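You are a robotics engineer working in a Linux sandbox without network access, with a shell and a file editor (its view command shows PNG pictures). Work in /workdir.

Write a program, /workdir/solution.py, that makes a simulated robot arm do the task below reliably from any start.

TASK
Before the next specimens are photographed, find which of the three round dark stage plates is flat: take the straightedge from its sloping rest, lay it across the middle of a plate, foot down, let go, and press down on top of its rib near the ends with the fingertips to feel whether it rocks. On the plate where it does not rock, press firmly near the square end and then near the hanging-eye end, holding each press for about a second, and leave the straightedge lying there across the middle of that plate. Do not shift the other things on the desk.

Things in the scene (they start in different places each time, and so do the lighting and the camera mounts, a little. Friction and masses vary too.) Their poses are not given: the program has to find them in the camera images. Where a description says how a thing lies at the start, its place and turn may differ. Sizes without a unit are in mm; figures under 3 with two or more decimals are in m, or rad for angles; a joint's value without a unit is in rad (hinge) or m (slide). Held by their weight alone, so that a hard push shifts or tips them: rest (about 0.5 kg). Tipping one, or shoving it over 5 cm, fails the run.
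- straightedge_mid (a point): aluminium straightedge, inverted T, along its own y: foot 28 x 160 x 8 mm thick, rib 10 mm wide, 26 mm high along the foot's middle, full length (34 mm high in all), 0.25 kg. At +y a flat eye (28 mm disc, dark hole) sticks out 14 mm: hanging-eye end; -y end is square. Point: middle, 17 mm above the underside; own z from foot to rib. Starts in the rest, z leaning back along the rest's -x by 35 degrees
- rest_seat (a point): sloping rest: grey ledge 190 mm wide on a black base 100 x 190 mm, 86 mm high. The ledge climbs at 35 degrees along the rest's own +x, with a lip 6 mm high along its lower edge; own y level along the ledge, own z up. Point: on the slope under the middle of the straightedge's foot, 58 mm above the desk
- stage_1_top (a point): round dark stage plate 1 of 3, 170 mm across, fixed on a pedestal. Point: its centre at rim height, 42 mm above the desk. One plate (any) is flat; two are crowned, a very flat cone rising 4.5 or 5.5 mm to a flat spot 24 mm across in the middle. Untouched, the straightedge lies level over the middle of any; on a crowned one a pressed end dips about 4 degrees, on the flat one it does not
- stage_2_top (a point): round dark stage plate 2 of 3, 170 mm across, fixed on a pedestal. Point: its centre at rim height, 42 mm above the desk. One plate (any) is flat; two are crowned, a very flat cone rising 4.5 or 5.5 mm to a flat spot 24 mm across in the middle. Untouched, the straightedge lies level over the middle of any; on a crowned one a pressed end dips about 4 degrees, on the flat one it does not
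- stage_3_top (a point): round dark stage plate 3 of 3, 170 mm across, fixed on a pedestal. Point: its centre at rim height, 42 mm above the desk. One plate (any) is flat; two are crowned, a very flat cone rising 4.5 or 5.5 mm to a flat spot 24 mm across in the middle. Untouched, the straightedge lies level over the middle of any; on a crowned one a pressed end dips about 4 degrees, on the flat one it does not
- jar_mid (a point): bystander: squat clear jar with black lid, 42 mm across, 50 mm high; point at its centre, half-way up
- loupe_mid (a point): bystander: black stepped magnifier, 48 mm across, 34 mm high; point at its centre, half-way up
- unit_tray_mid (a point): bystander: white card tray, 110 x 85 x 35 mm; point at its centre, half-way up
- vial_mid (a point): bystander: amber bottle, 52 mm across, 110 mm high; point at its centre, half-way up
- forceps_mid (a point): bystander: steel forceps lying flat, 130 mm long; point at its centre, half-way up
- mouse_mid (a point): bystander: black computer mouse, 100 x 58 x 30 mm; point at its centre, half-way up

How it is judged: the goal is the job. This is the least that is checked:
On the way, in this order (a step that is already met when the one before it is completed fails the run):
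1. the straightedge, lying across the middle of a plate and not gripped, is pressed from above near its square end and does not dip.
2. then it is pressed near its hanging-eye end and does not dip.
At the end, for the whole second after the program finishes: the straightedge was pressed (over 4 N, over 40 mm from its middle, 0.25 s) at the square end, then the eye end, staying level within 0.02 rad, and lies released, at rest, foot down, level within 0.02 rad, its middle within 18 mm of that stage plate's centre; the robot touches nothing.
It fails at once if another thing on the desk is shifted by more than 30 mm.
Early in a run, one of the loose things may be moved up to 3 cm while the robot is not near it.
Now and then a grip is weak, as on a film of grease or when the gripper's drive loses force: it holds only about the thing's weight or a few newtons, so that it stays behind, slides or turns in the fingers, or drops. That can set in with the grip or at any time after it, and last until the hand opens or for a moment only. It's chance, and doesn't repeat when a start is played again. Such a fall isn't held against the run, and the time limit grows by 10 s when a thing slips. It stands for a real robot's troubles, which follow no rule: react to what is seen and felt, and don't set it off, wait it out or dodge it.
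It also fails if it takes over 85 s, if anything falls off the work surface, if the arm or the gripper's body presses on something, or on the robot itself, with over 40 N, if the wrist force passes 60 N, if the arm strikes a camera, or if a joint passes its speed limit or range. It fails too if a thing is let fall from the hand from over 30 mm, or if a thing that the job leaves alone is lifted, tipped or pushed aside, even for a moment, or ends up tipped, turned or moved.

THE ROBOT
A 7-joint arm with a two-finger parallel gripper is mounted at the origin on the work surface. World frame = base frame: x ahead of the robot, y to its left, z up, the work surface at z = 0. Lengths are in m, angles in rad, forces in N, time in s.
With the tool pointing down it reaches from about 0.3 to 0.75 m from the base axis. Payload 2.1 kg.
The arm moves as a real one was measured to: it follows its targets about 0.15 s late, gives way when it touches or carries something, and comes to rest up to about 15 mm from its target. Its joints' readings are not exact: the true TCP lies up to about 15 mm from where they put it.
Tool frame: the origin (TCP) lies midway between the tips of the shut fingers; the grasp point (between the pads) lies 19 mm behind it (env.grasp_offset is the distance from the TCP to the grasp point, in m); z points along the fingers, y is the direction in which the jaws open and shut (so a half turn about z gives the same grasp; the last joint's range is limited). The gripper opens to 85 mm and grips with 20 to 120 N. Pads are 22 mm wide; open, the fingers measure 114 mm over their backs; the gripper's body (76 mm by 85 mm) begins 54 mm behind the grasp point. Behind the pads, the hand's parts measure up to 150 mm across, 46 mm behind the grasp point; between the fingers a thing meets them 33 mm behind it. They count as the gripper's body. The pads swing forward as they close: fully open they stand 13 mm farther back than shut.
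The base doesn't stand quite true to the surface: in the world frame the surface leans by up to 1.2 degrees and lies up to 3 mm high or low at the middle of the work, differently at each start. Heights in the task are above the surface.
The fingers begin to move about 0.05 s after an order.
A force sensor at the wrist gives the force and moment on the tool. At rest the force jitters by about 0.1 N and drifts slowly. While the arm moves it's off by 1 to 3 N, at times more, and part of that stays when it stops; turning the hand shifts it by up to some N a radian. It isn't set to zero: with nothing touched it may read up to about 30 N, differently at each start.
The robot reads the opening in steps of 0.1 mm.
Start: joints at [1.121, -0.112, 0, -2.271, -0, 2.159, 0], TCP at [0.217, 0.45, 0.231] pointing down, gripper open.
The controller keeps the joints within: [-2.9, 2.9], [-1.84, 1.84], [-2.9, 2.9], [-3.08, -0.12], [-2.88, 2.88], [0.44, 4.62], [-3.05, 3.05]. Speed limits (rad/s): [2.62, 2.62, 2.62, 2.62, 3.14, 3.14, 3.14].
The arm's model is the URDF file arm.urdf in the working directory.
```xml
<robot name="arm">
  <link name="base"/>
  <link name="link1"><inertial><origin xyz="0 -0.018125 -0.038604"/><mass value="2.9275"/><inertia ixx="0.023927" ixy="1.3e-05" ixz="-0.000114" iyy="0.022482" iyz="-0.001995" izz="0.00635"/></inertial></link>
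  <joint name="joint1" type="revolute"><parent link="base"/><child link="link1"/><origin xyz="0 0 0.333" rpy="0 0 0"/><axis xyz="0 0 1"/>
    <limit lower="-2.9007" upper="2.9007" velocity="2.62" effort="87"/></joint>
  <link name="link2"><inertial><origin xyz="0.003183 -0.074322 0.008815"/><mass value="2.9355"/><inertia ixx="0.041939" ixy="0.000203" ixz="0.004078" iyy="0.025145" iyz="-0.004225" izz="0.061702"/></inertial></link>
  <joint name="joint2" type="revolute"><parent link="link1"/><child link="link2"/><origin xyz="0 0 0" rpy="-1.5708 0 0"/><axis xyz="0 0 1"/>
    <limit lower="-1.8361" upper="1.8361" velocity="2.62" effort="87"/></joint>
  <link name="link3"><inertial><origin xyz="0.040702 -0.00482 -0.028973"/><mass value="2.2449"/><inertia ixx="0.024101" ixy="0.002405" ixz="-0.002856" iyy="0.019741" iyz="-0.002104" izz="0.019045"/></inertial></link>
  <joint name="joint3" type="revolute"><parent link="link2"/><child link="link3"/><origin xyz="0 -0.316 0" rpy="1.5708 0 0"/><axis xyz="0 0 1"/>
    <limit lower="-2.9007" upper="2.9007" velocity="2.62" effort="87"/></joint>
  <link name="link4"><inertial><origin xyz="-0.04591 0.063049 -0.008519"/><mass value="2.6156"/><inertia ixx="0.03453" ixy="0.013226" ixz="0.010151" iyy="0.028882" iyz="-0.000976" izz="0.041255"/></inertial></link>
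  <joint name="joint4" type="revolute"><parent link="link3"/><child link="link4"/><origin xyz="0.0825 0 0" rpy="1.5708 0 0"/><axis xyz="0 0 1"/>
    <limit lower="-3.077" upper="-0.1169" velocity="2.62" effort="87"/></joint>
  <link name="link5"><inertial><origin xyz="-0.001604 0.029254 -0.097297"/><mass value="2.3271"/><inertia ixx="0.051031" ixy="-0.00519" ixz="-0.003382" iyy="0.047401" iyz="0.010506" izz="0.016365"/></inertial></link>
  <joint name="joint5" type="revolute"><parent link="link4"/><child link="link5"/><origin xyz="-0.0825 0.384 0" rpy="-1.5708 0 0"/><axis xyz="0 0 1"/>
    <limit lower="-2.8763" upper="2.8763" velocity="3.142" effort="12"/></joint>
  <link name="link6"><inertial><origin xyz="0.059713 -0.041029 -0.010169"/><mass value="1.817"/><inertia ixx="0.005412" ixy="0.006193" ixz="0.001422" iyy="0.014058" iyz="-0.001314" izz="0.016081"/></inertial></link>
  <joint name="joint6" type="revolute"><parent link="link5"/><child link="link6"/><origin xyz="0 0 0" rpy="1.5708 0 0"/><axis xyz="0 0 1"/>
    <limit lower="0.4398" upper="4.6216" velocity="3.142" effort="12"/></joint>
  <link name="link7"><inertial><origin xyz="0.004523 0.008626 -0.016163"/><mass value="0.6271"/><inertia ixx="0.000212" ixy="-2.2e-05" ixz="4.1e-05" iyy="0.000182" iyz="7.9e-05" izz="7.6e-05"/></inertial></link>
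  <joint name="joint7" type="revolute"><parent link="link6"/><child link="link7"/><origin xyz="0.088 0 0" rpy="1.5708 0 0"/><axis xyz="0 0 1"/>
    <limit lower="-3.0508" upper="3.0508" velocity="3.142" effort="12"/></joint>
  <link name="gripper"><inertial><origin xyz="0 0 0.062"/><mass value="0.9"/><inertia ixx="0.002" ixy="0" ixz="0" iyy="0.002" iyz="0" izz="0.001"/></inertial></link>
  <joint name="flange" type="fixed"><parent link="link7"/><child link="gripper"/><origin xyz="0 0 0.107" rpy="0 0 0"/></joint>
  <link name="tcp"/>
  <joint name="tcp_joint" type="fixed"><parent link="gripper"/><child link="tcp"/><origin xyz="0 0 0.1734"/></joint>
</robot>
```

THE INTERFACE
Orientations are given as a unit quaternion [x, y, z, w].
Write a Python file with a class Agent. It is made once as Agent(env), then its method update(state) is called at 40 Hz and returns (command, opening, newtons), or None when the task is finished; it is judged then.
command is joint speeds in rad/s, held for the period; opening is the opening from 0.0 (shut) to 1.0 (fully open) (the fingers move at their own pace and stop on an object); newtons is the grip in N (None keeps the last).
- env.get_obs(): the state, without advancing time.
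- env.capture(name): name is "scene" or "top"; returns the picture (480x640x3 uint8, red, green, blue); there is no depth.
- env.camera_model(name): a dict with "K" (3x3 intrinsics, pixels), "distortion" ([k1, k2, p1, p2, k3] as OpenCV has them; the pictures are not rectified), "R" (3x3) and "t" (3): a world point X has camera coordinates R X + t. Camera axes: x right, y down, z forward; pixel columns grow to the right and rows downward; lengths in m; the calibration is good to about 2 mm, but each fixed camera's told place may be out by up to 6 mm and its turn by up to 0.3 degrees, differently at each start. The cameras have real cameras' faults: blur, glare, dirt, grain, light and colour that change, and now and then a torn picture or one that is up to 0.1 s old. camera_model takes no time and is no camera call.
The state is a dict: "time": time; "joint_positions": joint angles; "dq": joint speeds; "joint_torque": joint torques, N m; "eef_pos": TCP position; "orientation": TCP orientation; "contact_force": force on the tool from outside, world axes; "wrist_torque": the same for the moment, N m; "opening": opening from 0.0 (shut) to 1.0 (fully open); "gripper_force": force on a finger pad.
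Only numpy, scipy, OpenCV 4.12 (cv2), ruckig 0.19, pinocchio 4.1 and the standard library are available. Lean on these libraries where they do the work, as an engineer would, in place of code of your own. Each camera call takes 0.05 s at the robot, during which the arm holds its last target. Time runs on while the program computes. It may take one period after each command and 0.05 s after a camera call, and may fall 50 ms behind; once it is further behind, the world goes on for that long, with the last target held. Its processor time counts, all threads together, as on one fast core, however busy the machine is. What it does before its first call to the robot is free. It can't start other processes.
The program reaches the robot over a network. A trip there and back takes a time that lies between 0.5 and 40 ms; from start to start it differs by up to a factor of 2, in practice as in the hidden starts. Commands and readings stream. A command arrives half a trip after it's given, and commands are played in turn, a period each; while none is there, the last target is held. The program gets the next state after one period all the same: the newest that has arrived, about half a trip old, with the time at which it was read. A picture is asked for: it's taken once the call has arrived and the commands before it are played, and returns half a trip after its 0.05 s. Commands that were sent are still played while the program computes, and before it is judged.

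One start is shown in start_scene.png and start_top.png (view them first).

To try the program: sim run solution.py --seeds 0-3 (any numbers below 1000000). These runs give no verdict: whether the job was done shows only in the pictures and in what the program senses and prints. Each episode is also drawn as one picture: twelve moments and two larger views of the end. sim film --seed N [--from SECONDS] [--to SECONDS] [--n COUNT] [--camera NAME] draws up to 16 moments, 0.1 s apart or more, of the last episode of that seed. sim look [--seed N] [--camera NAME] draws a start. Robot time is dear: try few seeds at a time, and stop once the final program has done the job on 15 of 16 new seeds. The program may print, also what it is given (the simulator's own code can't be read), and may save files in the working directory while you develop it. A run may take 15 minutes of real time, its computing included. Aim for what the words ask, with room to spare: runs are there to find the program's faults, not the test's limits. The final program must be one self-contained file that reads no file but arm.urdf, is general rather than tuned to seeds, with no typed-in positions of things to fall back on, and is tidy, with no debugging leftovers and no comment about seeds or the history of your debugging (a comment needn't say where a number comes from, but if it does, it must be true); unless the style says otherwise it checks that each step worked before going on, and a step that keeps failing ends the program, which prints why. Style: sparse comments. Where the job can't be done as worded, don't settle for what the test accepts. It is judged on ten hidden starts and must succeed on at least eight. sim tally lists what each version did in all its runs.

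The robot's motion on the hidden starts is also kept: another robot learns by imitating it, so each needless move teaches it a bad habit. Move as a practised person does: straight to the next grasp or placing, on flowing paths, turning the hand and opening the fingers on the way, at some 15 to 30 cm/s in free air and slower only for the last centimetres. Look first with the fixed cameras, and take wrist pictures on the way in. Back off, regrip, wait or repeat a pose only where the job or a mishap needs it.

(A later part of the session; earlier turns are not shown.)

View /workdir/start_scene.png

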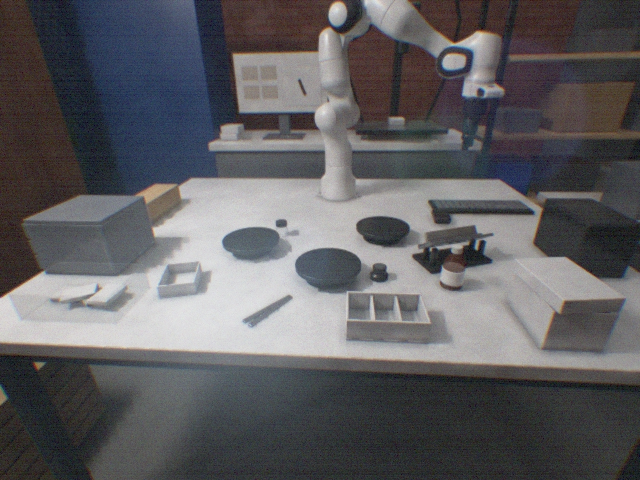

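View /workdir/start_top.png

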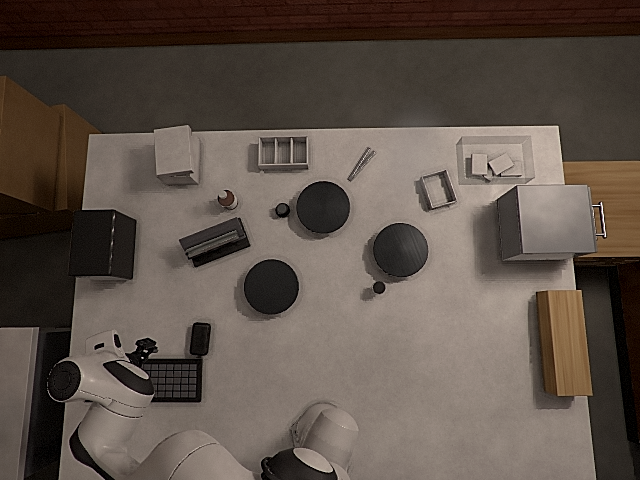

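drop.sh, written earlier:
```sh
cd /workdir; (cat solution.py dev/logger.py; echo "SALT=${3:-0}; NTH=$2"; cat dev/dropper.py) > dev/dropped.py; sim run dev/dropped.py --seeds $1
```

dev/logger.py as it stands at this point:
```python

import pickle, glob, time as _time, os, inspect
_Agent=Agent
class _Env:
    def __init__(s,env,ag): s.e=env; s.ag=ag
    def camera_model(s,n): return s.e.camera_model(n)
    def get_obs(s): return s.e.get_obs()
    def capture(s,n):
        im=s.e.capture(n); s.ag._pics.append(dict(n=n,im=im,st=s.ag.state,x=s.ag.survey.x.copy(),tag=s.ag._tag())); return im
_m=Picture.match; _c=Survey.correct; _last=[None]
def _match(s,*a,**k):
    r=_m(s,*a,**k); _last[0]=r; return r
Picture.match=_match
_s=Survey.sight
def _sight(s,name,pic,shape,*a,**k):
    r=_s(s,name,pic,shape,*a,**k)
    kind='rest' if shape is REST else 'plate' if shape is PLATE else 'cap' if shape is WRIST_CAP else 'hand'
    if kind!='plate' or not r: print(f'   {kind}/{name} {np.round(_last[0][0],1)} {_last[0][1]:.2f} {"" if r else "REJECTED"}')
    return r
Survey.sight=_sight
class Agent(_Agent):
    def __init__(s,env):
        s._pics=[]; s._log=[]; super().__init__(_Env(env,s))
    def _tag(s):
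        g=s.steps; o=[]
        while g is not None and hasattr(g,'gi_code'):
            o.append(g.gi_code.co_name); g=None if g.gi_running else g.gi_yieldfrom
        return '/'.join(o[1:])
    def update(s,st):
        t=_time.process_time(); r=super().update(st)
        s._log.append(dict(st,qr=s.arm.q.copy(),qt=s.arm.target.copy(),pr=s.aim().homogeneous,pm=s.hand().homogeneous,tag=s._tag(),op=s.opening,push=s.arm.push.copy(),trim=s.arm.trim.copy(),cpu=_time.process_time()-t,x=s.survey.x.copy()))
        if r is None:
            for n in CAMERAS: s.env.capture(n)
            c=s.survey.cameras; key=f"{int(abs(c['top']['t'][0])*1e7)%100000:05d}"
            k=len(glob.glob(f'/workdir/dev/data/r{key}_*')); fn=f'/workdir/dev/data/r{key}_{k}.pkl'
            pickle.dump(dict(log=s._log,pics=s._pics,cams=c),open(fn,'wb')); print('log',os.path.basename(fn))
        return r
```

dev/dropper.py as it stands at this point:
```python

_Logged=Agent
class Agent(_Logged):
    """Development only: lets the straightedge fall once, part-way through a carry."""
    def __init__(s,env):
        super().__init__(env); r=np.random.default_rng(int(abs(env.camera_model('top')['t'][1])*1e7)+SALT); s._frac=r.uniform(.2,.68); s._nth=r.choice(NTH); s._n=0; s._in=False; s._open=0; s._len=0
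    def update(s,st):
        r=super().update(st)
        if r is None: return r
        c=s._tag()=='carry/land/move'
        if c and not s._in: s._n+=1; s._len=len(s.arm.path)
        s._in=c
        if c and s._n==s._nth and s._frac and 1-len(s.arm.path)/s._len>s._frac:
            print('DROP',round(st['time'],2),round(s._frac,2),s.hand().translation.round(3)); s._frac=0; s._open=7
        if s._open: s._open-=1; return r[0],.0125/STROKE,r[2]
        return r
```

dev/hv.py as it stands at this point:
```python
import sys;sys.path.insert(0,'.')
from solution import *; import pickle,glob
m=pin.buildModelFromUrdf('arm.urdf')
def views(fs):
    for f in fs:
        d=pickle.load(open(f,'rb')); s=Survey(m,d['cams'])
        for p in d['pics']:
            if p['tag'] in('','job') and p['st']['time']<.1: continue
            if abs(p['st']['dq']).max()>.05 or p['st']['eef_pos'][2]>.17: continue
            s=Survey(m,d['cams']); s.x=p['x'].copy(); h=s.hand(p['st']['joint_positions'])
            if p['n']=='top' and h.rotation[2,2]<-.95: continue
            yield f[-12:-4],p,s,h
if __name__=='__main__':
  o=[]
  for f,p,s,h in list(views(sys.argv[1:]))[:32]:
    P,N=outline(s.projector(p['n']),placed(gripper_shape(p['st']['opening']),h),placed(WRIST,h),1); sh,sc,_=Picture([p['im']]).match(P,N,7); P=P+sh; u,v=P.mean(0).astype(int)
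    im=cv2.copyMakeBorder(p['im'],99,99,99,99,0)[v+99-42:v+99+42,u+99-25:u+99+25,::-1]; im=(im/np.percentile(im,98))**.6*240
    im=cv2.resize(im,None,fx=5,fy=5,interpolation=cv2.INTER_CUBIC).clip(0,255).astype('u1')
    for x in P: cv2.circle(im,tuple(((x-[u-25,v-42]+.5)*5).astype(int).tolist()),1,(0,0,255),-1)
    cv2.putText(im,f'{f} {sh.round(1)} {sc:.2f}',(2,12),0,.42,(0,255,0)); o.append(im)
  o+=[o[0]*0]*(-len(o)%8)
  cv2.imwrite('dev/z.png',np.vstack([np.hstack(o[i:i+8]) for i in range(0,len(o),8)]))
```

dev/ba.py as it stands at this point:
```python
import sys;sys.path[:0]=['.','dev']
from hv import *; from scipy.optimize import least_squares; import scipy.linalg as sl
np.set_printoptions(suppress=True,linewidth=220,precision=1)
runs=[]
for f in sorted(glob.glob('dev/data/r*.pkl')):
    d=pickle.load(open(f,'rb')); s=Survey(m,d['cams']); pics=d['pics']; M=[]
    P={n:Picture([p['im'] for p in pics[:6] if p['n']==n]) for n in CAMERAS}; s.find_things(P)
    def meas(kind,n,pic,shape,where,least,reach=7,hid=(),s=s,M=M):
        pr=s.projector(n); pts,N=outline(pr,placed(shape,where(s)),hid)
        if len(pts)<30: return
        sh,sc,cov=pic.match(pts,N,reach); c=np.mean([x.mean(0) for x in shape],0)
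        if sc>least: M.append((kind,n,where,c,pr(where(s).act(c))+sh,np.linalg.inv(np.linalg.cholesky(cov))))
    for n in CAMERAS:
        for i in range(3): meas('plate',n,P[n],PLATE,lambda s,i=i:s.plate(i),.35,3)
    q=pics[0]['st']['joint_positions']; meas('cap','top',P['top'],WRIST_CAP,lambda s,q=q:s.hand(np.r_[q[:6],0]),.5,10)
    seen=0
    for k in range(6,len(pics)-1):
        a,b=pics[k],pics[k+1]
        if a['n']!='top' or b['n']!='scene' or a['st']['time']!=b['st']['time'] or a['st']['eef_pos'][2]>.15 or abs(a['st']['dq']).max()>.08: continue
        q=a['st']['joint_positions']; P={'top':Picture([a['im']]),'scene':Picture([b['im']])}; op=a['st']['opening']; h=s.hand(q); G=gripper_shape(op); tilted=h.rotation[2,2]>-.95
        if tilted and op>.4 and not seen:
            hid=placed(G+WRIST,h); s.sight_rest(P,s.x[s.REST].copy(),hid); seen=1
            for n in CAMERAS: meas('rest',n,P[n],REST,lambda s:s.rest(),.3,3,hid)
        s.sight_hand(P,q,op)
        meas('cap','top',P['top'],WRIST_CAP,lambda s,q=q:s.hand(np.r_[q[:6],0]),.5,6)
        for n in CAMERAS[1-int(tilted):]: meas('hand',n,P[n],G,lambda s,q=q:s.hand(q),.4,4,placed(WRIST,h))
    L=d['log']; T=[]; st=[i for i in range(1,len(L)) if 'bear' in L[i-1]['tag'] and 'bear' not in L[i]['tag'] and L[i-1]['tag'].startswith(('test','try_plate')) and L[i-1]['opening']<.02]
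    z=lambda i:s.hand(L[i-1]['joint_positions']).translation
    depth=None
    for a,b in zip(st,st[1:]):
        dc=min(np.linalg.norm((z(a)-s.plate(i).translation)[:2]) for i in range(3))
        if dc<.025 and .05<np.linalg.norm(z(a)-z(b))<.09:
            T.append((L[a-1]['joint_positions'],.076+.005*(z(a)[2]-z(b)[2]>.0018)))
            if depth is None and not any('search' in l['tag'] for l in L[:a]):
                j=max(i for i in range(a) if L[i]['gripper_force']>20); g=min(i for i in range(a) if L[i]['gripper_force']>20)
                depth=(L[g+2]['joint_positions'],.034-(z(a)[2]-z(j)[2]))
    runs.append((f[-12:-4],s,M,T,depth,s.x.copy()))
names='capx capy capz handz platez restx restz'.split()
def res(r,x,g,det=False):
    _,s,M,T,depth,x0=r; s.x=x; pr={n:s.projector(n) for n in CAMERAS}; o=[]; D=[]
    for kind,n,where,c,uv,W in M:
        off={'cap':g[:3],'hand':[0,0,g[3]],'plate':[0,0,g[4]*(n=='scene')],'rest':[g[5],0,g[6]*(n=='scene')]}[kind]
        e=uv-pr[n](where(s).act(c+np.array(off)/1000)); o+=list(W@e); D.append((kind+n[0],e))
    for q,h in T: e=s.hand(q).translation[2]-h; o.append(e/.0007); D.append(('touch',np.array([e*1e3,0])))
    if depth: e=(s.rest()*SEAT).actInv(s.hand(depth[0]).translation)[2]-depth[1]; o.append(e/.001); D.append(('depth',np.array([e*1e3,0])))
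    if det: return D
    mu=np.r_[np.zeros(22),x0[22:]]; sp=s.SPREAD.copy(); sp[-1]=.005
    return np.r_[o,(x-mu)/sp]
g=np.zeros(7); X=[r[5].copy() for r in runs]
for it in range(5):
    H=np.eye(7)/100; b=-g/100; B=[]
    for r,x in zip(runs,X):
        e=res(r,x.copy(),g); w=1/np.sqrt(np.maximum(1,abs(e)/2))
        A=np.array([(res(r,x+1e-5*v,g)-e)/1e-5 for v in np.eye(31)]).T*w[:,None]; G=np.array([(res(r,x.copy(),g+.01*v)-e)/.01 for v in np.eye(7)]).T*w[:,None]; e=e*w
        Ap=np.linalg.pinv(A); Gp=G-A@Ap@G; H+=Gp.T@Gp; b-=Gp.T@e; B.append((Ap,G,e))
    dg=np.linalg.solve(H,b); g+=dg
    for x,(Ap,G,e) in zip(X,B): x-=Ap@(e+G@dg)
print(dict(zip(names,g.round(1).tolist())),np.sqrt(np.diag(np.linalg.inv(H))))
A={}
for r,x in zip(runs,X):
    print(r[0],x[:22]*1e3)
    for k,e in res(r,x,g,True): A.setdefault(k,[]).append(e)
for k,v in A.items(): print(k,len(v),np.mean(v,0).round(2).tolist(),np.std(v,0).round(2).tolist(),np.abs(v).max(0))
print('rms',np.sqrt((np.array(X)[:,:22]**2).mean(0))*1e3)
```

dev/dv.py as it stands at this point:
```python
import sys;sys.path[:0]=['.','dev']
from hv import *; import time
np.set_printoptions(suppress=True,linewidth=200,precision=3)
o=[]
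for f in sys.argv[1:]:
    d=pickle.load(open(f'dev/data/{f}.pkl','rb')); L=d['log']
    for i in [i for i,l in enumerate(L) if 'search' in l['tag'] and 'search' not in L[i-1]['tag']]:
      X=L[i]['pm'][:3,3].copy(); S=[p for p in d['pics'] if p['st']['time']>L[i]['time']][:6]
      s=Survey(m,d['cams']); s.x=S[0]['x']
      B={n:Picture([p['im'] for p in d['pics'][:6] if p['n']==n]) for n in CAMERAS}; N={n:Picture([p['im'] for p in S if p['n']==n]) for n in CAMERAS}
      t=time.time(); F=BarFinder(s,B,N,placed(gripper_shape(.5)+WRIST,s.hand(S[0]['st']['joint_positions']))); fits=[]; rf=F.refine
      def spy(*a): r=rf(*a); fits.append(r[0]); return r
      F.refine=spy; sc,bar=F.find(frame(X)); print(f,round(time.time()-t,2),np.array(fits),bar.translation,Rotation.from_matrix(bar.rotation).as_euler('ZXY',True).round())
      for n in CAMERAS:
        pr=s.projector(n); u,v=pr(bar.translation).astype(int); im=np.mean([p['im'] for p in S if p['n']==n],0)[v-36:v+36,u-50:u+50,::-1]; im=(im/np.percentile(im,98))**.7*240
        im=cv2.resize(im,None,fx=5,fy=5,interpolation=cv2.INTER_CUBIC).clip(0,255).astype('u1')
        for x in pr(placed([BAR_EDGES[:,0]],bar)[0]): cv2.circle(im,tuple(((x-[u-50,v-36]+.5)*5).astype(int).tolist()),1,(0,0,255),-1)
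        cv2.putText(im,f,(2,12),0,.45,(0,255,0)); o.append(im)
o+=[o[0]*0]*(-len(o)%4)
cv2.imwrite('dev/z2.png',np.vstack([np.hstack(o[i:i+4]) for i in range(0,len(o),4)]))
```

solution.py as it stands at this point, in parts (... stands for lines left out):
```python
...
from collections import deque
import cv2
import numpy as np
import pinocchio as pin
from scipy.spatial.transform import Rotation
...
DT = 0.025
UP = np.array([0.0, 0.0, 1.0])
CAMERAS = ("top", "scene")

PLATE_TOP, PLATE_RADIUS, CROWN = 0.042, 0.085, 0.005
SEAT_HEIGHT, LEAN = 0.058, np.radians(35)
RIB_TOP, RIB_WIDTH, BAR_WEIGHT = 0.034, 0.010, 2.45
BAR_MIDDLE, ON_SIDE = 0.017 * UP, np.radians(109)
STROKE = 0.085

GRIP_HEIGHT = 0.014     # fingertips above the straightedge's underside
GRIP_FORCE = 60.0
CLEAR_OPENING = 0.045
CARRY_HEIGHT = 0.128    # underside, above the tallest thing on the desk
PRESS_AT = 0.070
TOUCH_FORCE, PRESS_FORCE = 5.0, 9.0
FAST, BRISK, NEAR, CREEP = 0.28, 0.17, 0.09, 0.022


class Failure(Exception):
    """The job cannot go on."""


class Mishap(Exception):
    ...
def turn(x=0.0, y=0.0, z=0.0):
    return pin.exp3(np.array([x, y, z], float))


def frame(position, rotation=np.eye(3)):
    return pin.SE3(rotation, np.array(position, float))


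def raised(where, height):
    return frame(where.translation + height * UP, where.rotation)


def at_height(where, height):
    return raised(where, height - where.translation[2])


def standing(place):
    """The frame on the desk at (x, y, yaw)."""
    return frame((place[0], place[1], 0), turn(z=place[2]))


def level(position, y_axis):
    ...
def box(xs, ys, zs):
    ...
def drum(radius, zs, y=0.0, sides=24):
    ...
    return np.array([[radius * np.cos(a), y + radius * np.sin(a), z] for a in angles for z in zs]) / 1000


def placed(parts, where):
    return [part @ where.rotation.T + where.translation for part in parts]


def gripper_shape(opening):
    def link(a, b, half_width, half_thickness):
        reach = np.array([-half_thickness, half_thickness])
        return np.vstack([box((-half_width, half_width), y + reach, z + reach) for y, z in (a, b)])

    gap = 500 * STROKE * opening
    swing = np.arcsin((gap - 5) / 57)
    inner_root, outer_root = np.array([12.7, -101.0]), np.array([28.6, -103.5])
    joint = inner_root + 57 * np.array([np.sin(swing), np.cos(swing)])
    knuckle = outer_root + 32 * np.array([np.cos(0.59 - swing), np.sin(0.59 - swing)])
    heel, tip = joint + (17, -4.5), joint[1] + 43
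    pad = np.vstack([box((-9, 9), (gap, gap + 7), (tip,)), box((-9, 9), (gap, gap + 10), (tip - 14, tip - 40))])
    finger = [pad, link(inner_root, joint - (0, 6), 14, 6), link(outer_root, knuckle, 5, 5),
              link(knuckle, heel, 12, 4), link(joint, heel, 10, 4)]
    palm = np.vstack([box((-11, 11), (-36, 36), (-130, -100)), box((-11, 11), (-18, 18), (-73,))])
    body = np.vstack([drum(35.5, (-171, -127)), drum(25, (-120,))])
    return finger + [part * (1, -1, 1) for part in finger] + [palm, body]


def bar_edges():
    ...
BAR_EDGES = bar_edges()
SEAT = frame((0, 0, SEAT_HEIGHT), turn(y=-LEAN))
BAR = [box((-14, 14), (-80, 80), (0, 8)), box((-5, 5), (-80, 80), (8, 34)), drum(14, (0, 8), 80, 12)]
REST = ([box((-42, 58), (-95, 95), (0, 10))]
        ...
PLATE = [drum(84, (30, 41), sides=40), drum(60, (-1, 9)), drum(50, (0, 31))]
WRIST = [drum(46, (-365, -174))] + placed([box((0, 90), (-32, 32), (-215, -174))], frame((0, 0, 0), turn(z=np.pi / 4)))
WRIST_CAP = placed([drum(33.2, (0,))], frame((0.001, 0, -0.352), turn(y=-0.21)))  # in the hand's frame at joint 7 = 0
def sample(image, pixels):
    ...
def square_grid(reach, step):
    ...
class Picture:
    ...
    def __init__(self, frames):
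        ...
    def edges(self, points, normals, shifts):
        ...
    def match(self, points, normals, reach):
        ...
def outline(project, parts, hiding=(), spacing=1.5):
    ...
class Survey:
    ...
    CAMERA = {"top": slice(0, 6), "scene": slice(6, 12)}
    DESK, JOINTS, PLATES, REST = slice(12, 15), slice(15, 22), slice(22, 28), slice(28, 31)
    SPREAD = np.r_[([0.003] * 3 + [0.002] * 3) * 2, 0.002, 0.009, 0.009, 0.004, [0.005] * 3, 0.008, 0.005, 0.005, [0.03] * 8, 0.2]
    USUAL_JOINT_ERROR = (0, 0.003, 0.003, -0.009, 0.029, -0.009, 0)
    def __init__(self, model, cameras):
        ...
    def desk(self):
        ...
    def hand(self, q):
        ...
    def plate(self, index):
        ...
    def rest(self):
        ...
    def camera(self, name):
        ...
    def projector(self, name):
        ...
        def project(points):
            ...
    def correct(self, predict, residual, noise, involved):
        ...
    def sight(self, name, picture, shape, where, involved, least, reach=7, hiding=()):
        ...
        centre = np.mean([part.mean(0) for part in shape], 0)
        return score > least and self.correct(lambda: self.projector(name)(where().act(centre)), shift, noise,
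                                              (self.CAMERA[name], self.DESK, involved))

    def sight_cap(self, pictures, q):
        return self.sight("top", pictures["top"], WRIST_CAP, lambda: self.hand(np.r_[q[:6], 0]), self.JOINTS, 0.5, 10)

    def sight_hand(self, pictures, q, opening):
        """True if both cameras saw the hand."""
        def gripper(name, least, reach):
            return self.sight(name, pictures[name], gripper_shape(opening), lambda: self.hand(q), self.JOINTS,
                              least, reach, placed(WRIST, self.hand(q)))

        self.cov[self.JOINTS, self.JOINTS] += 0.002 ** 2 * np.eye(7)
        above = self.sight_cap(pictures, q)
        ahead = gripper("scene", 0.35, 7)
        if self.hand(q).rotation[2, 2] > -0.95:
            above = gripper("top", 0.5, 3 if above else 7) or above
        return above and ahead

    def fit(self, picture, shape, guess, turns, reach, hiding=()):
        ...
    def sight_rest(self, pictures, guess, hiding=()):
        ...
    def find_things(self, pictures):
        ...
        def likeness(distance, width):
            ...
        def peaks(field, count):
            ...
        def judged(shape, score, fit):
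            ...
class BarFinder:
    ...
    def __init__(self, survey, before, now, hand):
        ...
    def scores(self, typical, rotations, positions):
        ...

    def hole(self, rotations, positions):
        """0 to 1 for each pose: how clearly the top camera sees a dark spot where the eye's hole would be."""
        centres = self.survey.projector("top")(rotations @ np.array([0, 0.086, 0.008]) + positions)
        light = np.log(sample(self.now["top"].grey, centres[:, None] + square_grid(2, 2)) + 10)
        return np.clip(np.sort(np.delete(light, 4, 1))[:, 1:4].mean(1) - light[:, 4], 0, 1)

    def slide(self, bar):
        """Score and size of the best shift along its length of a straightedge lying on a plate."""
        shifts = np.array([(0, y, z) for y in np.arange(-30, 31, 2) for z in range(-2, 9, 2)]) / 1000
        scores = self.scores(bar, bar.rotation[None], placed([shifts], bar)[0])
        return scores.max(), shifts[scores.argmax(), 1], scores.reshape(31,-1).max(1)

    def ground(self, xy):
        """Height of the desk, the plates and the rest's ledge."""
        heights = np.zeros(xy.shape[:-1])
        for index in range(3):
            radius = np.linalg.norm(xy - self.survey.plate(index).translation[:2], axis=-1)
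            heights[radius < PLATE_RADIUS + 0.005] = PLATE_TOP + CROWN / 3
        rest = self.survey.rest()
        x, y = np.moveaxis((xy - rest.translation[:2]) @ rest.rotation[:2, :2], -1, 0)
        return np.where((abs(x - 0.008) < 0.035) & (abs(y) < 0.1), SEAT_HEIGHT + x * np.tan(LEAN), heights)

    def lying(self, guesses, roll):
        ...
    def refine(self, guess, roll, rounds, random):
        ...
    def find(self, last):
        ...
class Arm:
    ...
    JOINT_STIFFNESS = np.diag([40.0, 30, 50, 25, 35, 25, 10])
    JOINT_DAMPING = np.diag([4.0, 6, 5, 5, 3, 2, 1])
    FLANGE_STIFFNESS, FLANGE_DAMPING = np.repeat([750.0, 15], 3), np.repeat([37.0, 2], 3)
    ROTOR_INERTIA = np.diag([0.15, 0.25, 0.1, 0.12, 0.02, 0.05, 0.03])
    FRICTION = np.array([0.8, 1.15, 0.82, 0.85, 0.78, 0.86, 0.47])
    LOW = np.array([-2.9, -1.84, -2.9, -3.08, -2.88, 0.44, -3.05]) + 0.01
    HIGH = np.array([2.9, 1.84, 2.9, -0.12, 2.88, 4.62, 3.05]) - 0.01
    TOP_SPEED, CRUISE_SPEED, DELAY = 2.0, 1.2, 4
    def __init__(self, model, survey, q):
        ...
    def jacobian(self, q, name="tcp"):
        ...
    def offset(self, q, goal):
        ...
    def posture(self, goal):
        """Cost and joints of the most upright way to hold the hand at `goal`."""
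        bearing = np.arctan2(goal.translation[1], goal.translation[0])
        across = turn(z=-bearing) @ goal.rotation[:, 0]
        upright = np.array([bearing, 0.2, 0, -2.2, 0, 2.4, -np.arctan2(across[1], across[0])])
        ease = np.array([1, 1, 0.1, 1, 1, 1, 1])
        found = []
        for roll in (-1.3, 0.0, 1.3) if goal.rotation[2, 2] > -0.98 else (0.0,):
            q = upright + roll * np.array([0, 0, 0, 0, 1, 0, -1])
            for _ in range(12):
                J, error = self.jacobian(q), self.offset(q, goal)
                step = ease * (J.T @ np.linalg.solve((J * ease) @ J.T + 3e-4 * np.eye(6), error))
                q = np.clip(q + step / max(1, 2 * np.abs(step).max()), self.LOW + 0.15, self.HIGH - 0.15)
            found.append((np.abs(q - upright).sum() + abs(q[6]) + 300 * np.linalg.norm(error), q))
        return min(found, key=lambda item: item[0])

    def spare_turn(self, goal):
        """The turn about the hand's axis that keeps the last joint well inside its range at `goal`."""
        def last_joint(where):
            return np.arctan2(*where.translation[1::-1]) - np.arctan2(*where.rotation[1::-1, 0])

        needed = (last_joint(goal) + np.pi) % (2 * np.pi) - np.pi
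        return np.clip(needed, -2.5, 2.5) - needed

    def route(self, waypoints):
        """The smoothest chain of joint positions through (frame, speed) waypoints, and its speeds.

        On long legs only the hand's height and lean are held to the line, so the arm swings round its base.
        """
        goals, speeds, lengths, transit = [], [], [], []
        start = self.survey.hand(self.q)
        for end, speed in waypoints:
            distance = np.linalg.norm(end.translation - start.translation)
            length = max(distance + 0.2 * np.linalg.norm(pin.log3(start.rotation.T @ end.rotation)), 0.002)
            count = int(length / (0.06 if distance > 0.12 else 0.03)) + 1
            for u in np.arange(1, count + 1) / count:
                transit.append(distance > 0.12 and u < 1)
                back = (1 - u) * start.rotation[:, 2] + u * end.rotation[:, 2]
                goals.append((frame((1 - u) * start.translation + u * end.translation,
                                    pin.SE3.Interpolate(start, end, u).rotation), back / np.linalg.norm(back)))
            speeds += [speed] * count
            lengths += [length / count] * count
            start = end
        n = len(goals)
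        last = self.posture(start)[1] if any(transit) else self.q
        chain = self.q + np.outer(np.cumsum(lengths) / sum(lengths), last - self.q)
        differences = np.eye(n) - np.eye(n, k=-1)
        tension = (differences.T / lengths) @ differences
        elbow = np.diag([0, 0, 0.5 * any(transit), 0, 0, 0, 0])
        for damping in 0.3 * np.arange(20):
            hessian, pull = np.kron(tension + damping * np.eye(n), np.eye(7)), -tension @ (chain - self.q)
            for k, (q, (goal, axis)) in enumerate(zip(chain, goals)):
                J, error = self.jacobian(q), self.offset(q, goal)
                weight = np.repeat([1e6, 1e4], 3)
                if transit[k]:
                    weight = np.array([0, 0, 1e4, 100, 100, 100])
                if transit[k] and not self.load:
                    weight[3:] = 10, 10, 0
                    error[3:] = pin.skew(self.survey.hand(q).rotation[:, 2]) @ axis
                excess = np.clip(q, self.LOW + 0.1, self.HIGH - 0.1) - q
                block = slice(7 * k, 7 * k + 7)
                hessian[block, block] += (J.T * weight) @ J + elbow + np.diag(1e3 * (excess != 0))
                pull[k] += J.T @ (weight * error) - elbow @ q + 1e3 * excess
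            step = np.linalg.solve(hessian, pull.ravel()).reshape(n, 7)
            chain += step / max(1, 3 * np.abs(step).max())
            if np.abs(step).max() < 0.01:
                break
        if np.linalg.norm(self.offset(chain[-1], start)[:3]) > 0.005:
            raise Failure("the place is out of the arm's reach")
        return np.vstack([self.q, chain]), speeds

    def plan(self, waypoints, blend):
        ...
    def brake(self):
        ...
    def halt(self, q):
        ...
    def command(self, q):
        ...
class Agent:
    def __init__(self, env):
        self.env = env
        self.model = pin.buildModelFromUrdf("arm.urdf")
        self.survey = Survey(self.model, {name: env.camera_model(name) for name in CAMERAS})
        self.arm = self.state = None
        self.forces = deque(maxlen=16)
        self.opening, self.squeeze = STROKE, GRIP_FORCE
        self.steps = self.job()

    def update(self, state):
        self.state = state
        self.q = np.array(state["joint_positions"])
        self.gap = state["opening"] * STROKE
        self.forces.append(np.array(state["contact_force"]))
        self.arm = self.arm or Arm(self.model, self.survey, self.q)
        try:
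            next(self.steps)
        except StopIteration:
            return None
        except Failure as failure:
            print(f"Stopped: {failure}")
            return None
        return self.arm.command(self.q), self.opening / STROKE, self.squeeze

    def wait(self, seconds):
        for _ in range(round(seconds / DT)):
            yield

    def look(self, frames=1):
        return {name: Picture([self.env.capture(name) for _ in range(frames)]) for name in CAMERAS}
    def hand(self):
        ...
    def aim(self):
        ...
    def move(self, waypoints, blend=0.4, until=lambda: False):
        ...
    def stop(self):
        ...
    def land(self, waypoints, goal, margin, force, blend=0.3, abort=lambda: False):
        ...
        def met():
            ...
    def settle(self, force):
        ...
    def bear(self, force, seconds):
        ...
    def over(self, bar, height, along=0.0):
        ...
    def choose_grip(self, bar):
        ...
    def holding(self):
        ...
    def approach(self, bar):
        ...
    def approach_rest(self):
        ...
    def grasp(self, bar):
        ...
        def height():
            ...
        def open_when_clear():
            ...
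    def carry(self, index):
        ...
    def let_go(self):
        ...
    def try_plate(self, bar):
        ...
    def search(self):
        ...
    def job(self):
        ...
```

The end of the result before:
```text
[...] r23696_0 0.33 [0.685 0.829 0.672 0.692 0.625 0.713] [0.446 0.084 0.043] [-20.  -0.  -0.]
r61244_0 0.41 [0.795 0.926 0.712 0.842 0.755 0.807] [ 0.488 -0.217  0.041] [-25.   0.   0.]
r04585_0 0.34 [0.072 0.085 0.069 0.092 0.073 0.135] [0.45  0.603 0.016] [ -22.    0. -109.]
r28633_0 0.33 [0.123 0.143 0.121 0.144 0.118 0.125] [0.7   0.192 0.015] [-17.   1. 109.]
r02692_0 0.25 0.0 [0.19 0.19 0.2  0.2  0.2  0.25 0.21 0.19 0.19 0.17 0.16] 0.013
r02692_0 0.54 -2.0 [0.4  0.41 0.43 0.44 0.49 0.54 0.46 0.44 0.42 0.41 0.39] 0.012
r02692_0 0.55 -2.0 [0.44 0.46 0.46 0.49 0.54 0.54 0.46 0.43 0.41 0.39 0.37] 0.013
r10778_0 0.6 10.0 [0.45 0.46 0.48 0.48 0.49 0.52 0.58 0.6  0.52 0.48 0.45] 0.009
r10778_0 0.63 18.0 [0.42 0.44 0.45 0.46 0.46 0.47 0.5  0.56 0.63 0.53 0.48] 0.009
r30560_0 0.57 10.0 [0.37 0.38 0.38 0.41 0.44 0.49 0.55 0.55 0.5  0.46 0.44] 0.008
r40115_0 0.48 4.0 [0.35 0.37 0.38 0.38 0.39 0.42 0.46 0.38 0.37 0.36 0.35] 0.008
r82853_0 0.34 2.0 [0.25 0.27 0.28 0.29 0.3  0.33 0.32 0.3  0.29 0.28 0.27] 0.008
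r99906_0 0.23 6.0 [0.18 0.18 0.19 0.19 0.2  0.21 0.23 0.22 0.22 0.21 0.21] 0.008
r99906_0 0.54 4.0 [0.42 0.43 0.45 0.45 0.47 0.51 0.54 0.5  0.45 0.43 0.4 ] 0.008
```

```bash
cd /workdir; python3 - <<'E'
s=open('solution.py').read()
def rep(a,b):
    global s
    assert a in s,a; s=s.replace(a,b)
def cut(a,b,new):
    global s
    i=s.index(a); j=s.index(b,i) if b else len(s); s=s[:i]+new+s[j:]
cut('    def slide(self','    def ground','''    def centred(self, bar):
        """A straightedge's frame on a plate, moved along its length to where it is seen, if it is seen."""
        alongs, heights = np.arange(-30, 31, 2) / 1000, np.arange(-6, 9, 2) / 1000
        positions = np.array([bar.act(np.array([0, y, z])) for y in alongs for z in heights])
        scores = self.scores(bar, bar.rotation[None], positions).reshape(len(alongs), -1).max(1)
        seen = scores.max() > np.median(scores) + 0.04
        return bar * frame((0, alongs[scores.argmax()], 0)) if seen else bar

''')
cut('    def spare_turn','    def route','')
rep('''            count = int(length / (0.06 if distance > 0.12 else 0.03)) + 1''','''            count = int(length / (0.06 if distance > 0.15 else 0.03)) + 1''')
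rep('transit.append(distance > 0.12','transit.append(distance > 0.15')
rep('''def raised(where, height):
    return frame(where.translation + height * UP, where.rotation)
''','''def raised(where, height, up=UP):
    return frame(where.translation + height * up, where.rotation)
''')
rep('''def standing(place)''','''def bearing(vector):
    return np.arctan2(vector[1], vector[0])


def apart(a, b):
    """Horizontal distance between two frames."""
    return np.linalg.norm((a.translation - b.translation)[:2])


def neutral_hand(position):
    """The hand pointing down with the last joint at mid-range."""
    return frame(position, turn(z=bearing(position)) @ turn(x=np.pi))


def standing(place)''')
rep('''        bearing = np.arctan2(goal.translation[1], goal.translation[0])
        across = turn(z=-bearing) @ goal.rotation[:, 0]
        upright = np.array([bearing, 0.2, 0, -2.2, 0, 2.4, -np.arctan2(across[1], across[0])])
''','''        upright = np.array([bearing(goal.translation), 0.2, 0, -2.2, 0, 2.4, twist(goal)])
''')
rep('''def standing(place)''','''def twist(hand):
    """The last joint's angle for a hand that points roughly down."""
    return -bearing(turn(z=-bearing(hand.translation)) @ hand.rotation[:, 0])


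def standing(place)''')
rep('GRIP_FORCE = 60.0','GRIP_FORCE = 50.0')
rep('FAST, BRISK,','ONE_END_ROCKS, BOTH_ENDS_ROCK = 0.0022, 0.0015  # one end alone may also lie lower by the desk\'s lean\nOFF_CENTRE = 0.009\nMOST_MISHAPS = 6\nFAST, BRISK,')
rep('self.opening, self.squeeze = STROKE, GRIP_FORCE\n','self.opening = STROKE\n        self.mishaps = 0\n')
rep('self.opening / STROKE, self.squeeze','self.opening / STROKE, GRIP_FORCE')
rep('self.arm = self.state = None','self.arm = None')
rep('        self.state = state\n','')
cut('    def wait(self',None,'''    def note(self, mishap):
        self.mishaps += 1
        if self.mishaps > MOST_MISHAPS:
            raise Failure(f"too many mishaps; the last: {mishap}")
        print(f"Mishap: {mishap}")

    # ---- sensing

    def look(self, frames=1, cameras=CAMERAS):
        return {name: Picture([self.env.capture(name) for _ in range(frames)]) for name in cameras}

    def hand(self):
        return self.survey.hand(self.q)

    def aim(self):
        return self.survey.hand(self.arm.q)

    def hand_parts(self):
        return placed(gripper_shape(self.gap) + WRIST, self.hand())

    def finder(self, pictures):
        return BarFinder(self.survey, self.before, pictures, self.hand_parts())

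    def holding(self):
        return 0.5 * RIB_WIDTH < self.gap < 1.3 * RIB_WIDTH

    def bumped(self, up, limit):
        """Whether the force along `up` has just risen; keeps the reading from before as the zero."""
        forces = np.array(self.forces)
        self.unloaded = np.median(forces[:-4], 0)
        return ((forces[-2:] - self.unloaded) @ up).min() > limit

    # ---- motions

    def wait(self, seconds):
        for _ in range(round(seconds / DT)):
            yield

    def move(self, waypoints, blend=0.4, until=lambda: False):
        """Run through the waypoints; True if until() cut in, with the arm still under way."""
        self.arm.touching = False
        self.arm.path = deque(self.arm.plan(waypoints, blend))
        while self.arm.path:
            if until():
                return True
            yield
        return False

    def land(self, waypoints, goal, margin, force, blend=0.3, up=UP, abort=lambda: False):
        """Follow the waypoints, creep down through `goal` and bear on what is met; False if nothing is."""
        def met():
            away = self.hand().translation - goal.translation
            in_line = np.linalg.norm(away - (away @ up) * up) < 0.01
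            return abort() or (in_line and self.bumped(up, 2.5 if away @ up < margin else 7.0))

        waypoints = waypoints + [(raised(goal, margin, up), NEAR), (raised(goal, -0.014, up), CREEP)]
        if not (yield from self.move(waypoints, blend, met)) or abort():
            return False
        self.arm.halt(self.q)
        self.arm.touching = True
        self.arm.push = -0.6 * force * up
        return (yield from self.settle(force, up))

    def bear(self, force, seconds, up=UP):
        """Hold a force on what the hand has landed on, with none sideways."""
        for _ in range(round(seconds / DT)):
            error = np.clip(self.forces[-1] - self.unloaded - force * up, -4, 4)
            self.arm.push = np.clip(self.arm.push + 3 * DT * error, -20, 20)
            yield

    def settle(self, force, up=UP):
        """Bear down until the force is there and the hand sinks no further."""
        heights = deque(maxlen=6)
        for _ in range(round(2.5 / DT)):
            yield from self.bear(force, DT, up)
            heights.append(self.hand().translation @ up)
            firm = ((np.array(self.forces)[-4:] - self.unloaded) @ up).min() > 0.6 * force
            if firm and len(heights) == heights.maxlen and np.ptp(heights) < 0.0003:
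                return True
        return False

    def close(self):
        self.opening = 0.0
        first, gaps = self.gap, deque(maxlen=3)
        for _ in range(round(1.2 / DT)):
            yield
            gaps.append(self.gap)
            if len(gaps) == gaps.maxlen and self.gap < first - 0.002 and np.ptp(gaps) < 0.0004:
                return

    def release(self, opening):
        self.arm.halt(self.q)
        self.arm.push = np.zeros(3)
        self.opening = opening
        yield from self.wait(0.1)

    # ---- steps; `bar` is the straightedge's own frame, with its origin under the middle of the foot

    def over(self, bar, height, along=0.0):
        """The hand's frame with its fingertips at `height` above the straightedge's underside."""
        return bar * frame((0, along, height), self.grip)

    def approach(self, bar):
        """Bring the open hand to a halt short of the rib, where the cameras can compare the two."""
        grips = [turn(z=side * np.pi / 2) @ turn(x=np.pi) for side in (1, -1)]
        self.grip = min(grips, key=lambda grip: self.arm.posture(bar * frame(GRIP_HEIGHT * UP, grip))[0])
        self.opening = CLEAR_OPENING
        hover = self.over(bar, 0.075)
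        yield from self.move([(at_height(hover, max(hover.translation[2] + 0.04, 0.15)), FAST), (hover, BRISK)], 0.5)
        yield from self.wait(0.2)

    def approach_rest(self):
        """The straightedge's frame in the rest, seen again from close by in case the rest has moved."""
        survey = self.survey
        yield from self.approach(survey.rest() * SEAT)
        for _ in range(2):
            pictures = self.look()
            rest_seen = survey.sight_rest(pictures, survey.x[survey.REST].copy(), self.hand_parts())
            if survey.sight_hand(pictures, self.q, self.gap) and rest_seen:
                break
            yield
        # Aim a little up the slope, so that the fingers draw the foot away from the lip.
        return survey.rest() * SEAT * frame((0.0015, 0, 0))

    def grasp(self, bar):
        """From nearby, hop over the rib, go down on either side of it and close."""
        def height():
            return bar.actInv(self.hand().translation)[2]

        def blocked():
            if height() > RIB_TOP + 0.004:
                self.opening = CLEAR_OPENING
            return self.gap > 0.8 * CLEAR_OPENING and self.bumped(bar.rotation[:, 2], 7.0)

        clear = RIB_TOP + 0.018
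        path = [(self.over(bar, clear), NEAR), (self.over(bar, GRIP_HEIGHT), NEAR)]
        if height() < clear - 0.005:
            path[:1] = [(raised(self.aim(), clear - height()), NEAR), (self.over(bar, clear), BRISK)]
        if (yield from self.move(path, 0.3, blocked)):
            self.arm.halt(self.q)
            if height() > RIB_TOP - 0.008:
                raise Mishap("the fingers came down on something")
        yield from self.close()
        if self.gap > 2 * RIB_WIDTH:
            self.note("the fingers caught the foot")
            self.opening = CLEAR_OPENING
            yield from self.wait(0.15)
            yield from self.move([(raised(self.aim(), 0.009, bar.rotation[:, 2]), NEAR)], 0.3)
            yield from self.close()
        if not self.holding():
            raise Mishap(f"the fingers closed to {1000 * self.gap:.0f} mm, not on the rib")

    def carry(self, goal, by=()):
        """Lift the straightedge, take the hand to `goal` and set it down; False if it stays behind."""
        start, height = self.aim(), CARRY_HEIGHT + GRIP_HEIGHT
        path = [(at_height(start, height), BRISK), *[(at_height(where, height), FAST) for where in (*by, goal)],
                (raised(goal, 0.025), BRISK)]
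        self.arm.load = BAR_WEIGHT
        landed = yield from self.land(path, goal, 0.008, 4.0, 0.45, abort=lambda: not self.holding())
        if landed and not by and self.hand().translation[2] > goal.translation[2] + 0.006:
            # Down early: it may have turned in the fingers, so bed it level.
            yield from self.bear(12.0, 0.5)
            landed = yield from self.settle(12.0)
        self.arm.load = 0.0
        if landed and self.holding():
            return True
        hand = self.hand()
        self.last_known = hand * frame((0, 0, 0), self.grip.T)
        self.arm.brake()
        yield from self.wait(len(self.arm.path) * DT)
        if self.holding():
            raise Failure("could not feel the plate under the straightedge")
        if np.linalg.norm(hand.translation - start.translation) < 0.045:
            return False
        raise Mishap("the straightedge slipped out of the fingers")

    def lay_on(self, plate):
        """Lay the gripped straightedge across a plate and let go; its frame, or None if it stayed behind."""
        start = self.aim()
        goal = self.over(level(plate.translation + (PLATE_TOP + CROWN) * UP, start.rotation @ self.grip[1]), GRIP_HEIGHT)
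        needed = twist(start) + bearing(goal.translation) - bearing(start.translation)
        if not (yield from self.carry(goal * frame((0, 0, 0), turn(z=np.clip(needed, -2.5, 2.5) - needed)))):
            return None
        laid = self.q
        yield from self.release(0.03)
        height = max(self.hand().translation[2] + 0.028, PLATE_TOP + RIB_TOP + 0.01)
        yield from self.move([(at_height(self.aim(), height), NEAR)], 0.25)
        yield from self.wait(0.1)
        pictures = self.look()
        self.survey.sight_hand(pictures, self.q, self.gap)
        hand = self.survey.hand(laid)
        bar = at_height(level(hand.translation, hand.rotation @ self.grip[1]), PLATE_TOP)
        return self.finder({"scene": pictures["scene"]}).centred(bar)

    def press_ends(self, bar):
        """The straightedge's frame as felt, and how far below its middle each pressed end sank."""
        self.opening = 0.0
        yield from self.wait(0.15)
        goal = self.over(bar, RIB_TOP)
        if not (yield from self.land([], goal, self.aim().translation[2] - goal.translation[2], TOUCH_FORCE, 0.2)):
            raise Mishap("the fingertips did not find the rib")
        top = self.hand().translation[2]
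        bar = at_height(bar, top - RIB_TOP)
        dips = []
        for along, limit in (-PRESS_AT, ONE_END_ROCKS), (PRESS_AT, BOTH_ENDS_ROCK):
            goal = self.over(bar, RIB_TOP, along)
            hop = [(at_height(self.aim(), top + 0.014), NEAR), (raised(goal, 0.012), BRISK)]
            if not (yield from self.land(hop, goal, 0.006, PRESS_FORCE)):
                raise Mishap("the fingertips missed the end of the rib")
            dips.append(top - self.hand().translation[2])
            if np.mean(dips) <= limit:
                yield from self.bear(PRESS_FORCE, 1.0)
                dips[-1] = top - self.hand().translation[2]
            if not -ONE_END_ROCKS < dips[-1] < 2 * CROWN:
                raise Mishap("the rib's end is not at the height it should be")
            if np.mean(dips) > limit:
                break
        return bar, dips

    def search(self):
        """Draw the hand out of the cameras' way, find the straightedge, and come back over its rib."""
        self.opening = CLEAR_OPENING
        here = self.aim()
        back = neutral_hand(turn(z=bearing(here.translation)) @ (0.32, 0, 0.22))
        yield from self.move([(at_height(here, max(here.translation[2], 0.14)), BRISK), (back, FAST)])
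        yield from self.wait(0.2)
        score, bar = self.finder(self.look(3)).find(self.last_known)
        if score < 0.3:
            # The finder is blind over the rest.
            if apart(self.last_known, self.survey.rest()) < 0.15:
                return (yield from self.approach_rest())
            raise Mishap("the straightedge is not to be seen")
        self.last_known = bar
        if bar.rotation[2, 2] < 0.3:
            yield from self.stand_up(bar)
            return (yield from self.search())
        yield from self.approach(bar)
        self.survey.sight_hand(self.look(), self.q, self.gap)
        return bar

    def stand_up(self, bar):
        """Take a straightedge that lies on its side by the foot's raised edge, and tip it upright on a plate."""
        side = np.sign(bar.rotation[2, 0])
        to_edge = frame((side * (0.014 - RIB_TOP), 0, 0.004), turn(y=side * np.pi / 2))
        edge = bar * to_edge
        yield from self.approach(edge)
        self.survey.sight_hand(self.look(), self.q, self.gap)
        self.opening = 0.034
        flank, up = self.over(edge, RIB_TOP - 0.009), edge.rotation[:, 2]
        if not (yield from self.land([(raised(flank, 0.025, up), NEAR)], flank, 0.008, 4.0, up=up)):
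            raise Mishap("the fingers missed the fallen straightedge")
        yield from self.move([(raised(self.aim(), 0.002, up), CREEP)], 0.2)
        yield from self.close()
        if not self.holding():
            raise Mishap("the fingers did not get the foot's edge")

        # The hand ends up leaning far over, toward the base, which needs the farthest plate.
        centre = max((self.survey.plate(i).translation for i in range(3)), key=np.linalg.norm)
        outward = turn(z=bearing(centre))
        leaning = frame(centre + outward @ (0.02, 0, PLATE_TOP + 0.011),
                        outward @ turn(z=np.pi * (side > 0)) @ turn(y=-side * TIP_BACK))
        goal = self.over(leaning * to_edge, RIB_TOP - 0.007)
        if not (yield from self.carry(goal, [neutral_hand((self.aim().translation + goal.translation) / 2)])):
            raise Mishap("the fallen straightedge stayed behind")
        self.last_known = leaning
        yield from self.release(0.014)
        yield from self.move([(raised(self.aim(), -0.03, goal.rotation[:, 2]), NEAR)], 0.3)

    def job(self):
        survey = self.survey
        for _ in range(3):
            self.before = self.look(3)
            if survey.find_things(self.before):
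                break
        else:
            raise Failure("could not see the three plates and the rest")
        survey.sight_cap(self.before, self.q)
        bar = yield from self.approach_rest()
        rocked, index = {}, None
        while True:
            try:
                if bar is None:
                    bar = yield from self.search()
                if index is None and len(rocked) == 3:
                    self.note("it rocked on all three plates")
                    index = min(rocked, key=rocked.get)
                elif index is None:
                    index = min({0, 1, 2} - set(rocked), key=lambda i: apart(survey.plate(i), bar))
                self.last_known = bar
                yield from self.grasp(bar)
                laid = yield from self.lay_on(survey.plate(index))
                if laid is None:
                    self.note("the straightedge stayed behind")
                    continue
                self.last_known = bar = laid
                if apart(bar, survey.plate(index)) > OFF_CENTRE:
                    self.note("the straightedge lies off the plate's middle")
                    continue
                bar, dips = yield from self.press_ends(bar)
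                flat = len(dips) == 2 and np.mean(dips) <= BOTH_ENDS_ROCK
                x, y, _ = survey.plate(index).translation
                print(f"The plate at ({x:.2f}, {y:.2f}) is {'flat' if flat else 'crowned'}: "
                      f"dip {1000 * np.mean(dips):.1f} mm.")
                if not flat:
                    rocked[index], index = np.mean(dips), None
                    continue
                yield from self.move([(raised(self.aim(), 0.06), BRISK)])
                bar = self.finder(self.look(cameras=["scene"])).centred(bar)
                if apart(bar, survey.plate(index)) < 1.5 * OFF_CENTRE:
                    return
                self.note("the straightedge moved under the presses")
            except Mishap as mishap:
                self.note(mishap)
                bar = None
''')
rep('BAR_MIDDLE, ON_SIDE = 0.017 * UP, np.radians(109)\n','BAR_MIDDLE = 0.017 * UP\nON_SIDE, TIP_BACK = np.radians([109, 37])  # its roll when fallen over, and one from which it drops upright\n')
rep('def gripper_shape(opening):','def gripper_shape(width):')
rep('gap = 500 * STROKE * opening','gap = 500 * width')
rep('def sight_hand(self, pictures, q, opening):','def sight_hand(self, pictures, q, gap):')
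rep('gripper_shape(opening), lambda','gripper_shape(gap), lambda')
open('solution.py','w').write(s)
l=open('dev/logger.py').read().replace('st=s.ag.state','st=s.ag._st').replace("t=_time.process_time(); r=","s._st=st; t=_time.process_time(); r=")
l=l.replace("class Agent(_Agent):","""_cen=BarFinder.centred
def _centred(s,bar):
    r=_cen(s,bar); i=min(range(3),key=lambda i:apart(r,s.survey.plate(i)))
    print('   along',None if r is bar else round(1e3*bar.actInv(r.translation)[1]),'offset',np.round(1e3*(r.translation-s.survey.plate(i).translation),1)); return r
BarFinder.centred=_centred
_fi=BarFinder.find
def _find(s,last):
    r=_fi(s,last); print('   found',round(r[0],2),r[1].translation.round(3),Rotation.from_matrix(r[1].rotation).as_euler('ZXY',True).round()); return r
BarFinder.find=_find
class Agent(_Agent):""").replace("if kind!='plate' or not r:","if kind!='plate' and abs(_last[0][0]).max()>1.5 or not r:")
open('dev/logger.py','w').write(l)
E
sed -i "s/c=s._tag()=='carry\/land\/move'/c=s._tag()=='lay_on\/carry\/land\/move'/" dev/dropper.py
sed -i "s/gripper_shape(p\['st'\]\['opening'\])/gripper_shape(p['st']['opening']*STROKE)/" dev/hv.py; sed -i 's/gripper_shape(op)/gripper_shape(op*STROKE)/; s/s.sight_hand(P,q,op)/s.sight_hand(P,q,op*STROKE)/; s/(.test.,.try_plate.)/("test","try_plate","press_ends")/; s/mu=np.r_\[np.zeros(22),/mu=np.r_[np.zeros(15),s.USUAL_JOINT_ERROR,/' dev/ba.py; sed -i 's/gripper_shape(.5)/gripper_shape(.045)/' dev/dv.py
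bash dev/drop.sh 5-9 "[1,2]" | grep -v "rest/"
```

```text
seed 5: ran (24.8 s, 0.45 s of it while the program computed)
  peaks (forces smoothed over 0.04 s; joint_speed as a share of its limit): {'wrist_N': 11.47, 'joint_speed': 0.42}
  printed:
       cap/top [ 1.8 -2.2] 0.77 
    DROP 5.8 0.35 [0.613 0.181 0.141]
    Mishap: the straightedge slipped out of the fingers
       found 0.53 [ 0.536  0.174 -0.001] [54. -0.  0.]
    Mishap: the fingers caught the foot
       along -4 offset [ 4.  -1.6 42. ]
    The plate at (0.56, 0.02) is flat: dip 0.2 mm.
       along -4 offset [ 7.2 -3.9 43.7]
    log r28633_2.pkl
seed 6: ran (43.73 s, 1.17 s of it while the program computed)
  peaks (forces smoothed over 0.04 s; joint_speed as a share of its limit): {'wrist_N': 17.45, 'joint_speed': 0.44}
  printed:
       cap/top [1.4 1.6] 0.93 
    DROP 5.79 0.45 [0.565 0.292 0.142]
    Mishap: the straightedge slipped out of the fingers
       found 0.56 [ 0.49   0.293 -0.009] [-60.   1.   0.]
    Mishap: the fingers closed to 14 mm, not on the rib
       found 0.63 [0.493 0.289 0.013] [ -64.   -0. -109.]
       found 0.86 [ 0.704 -0.099  0.043] [170.  -0.   0.]
       along -2 offset [ 1.4  1.5 42. ]
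    The plate at (0.60, 0.15) is flat: dip 0.2 mm.
       along 0 offset [ 1.4  1.5 45. ]
    log r76888_1.pkl
seed 7: ran (33.95 s, 0.57 s of it while the program computed)
  peaks (forces smoothed over 0.04 s; joint_speed as a share of its limit): {'wrist_N': 8.75, 'joint_speed': 0.44}
  printed:
       cap/top [0.8 2.2] 0.90 
       hand/top [ 2. -1.] 0.26 REJECTED
    DROP 7.91 0.43 [ 0.591 -0.314  0.143]
    Mishap: the straightedge slipped out of the fingers
       found 0.58 [ 0.613 -0.276  0.043] [15.  2.  0.]
       along 0 offset [ 0.6 -1.  42. ]
    The plate at (0.65, -0.21) is crowned: dip 4.1 mm.
       along -4 offset [ 2.1 -3.6 42. ]
    The plate at (0.49, -0.05) is flat: dip 0.1 mm.
       along 0 offset [ 2.1 -3.6 43.7]
    log r51032_1.pkl
seed 8: ran (39.32 s, 0.87 s of it while the program computed)
  peaks (forces smoothed over 0.04 s; joint_speed as a share of its limit): {'wrist_N': 9.09, 'joint_speed': 0.46}
  printed:
    DROP 6.12 0.26 [0.479 0.176 0.143]
    Mishap: the straightedge slipped out of the fingers
       found 0.73 [0.58  0.109 0.016] [ 14.   0. 109.]
       hand/top [1. 2.] 0.46 REJECTED
       found 0.89 [ 0.69  -0.271  0.045] [-21.  -1.  -0.]
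       along 4 offset [ 2.2  3.5 42. ]
    The plate at (0.46, -0.05) is flat: dip 0.1 mm.
       along 0 offset [ 2.2  3.5 44.1]
    log r74409_1.pkl
seed 9: ran (59.33 s, 1.07 s of it while the program computed)
  peaks (forces smoothed over 0.04 s; joint_speed as a share of its limit): {'wrist_N': 9.01, 'joint_speed': 0.44}
  printed:
       cap/top [-0.6 -2.4] 0.72 
    DROP 6.28 0.53 [0.503 0.117 0.14 ]
    Mishap: the straightedge slipped out of the fingers
       found 0.78 [0.45  0.079 0.059] [  22.   -0. -109.]
    Mishap: the fallen straightedge stayed behind
       found 0.8 [0.453 0.079 0.06 ] [  21.    0. -109.]
       hand/top [-0.4 -0.2] 0.46 REJECTED
       found 0.93 [ 0.702 -0.108  0.044] [170.   1.   0.]
       along -2 offset [ 2.   1.4 42. ]
    The plate at (0.50, 0.10) is crowned: dip 4.3 mm.
       along -2 offset [-0.   1.9 42. ]
    The plate at (0.68, -0.10) is crowned: dip 3.6 mm.
       along -2 offset [ 0.1  2.4 42. ]
    The plate at (0.47, -0.31) is flat: dip 0.1 mm.
       along 0 offset [ 0.1  2.4 43.5]
    log r23696_1.pkl
seed 5 drawn, picture: /workdir/pics/film_68_5.png
seed 6 drawn, picture: /workdir/pics/film_68_6.png
seed 7 drawn, picture: /workdir/pics/film_68_7.png
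seed 8 drawn, picture: /workdir/pics/film_68_8.png
seed 9 drawn, picture: /workdir/pics/film_68_9.png
5 run
```

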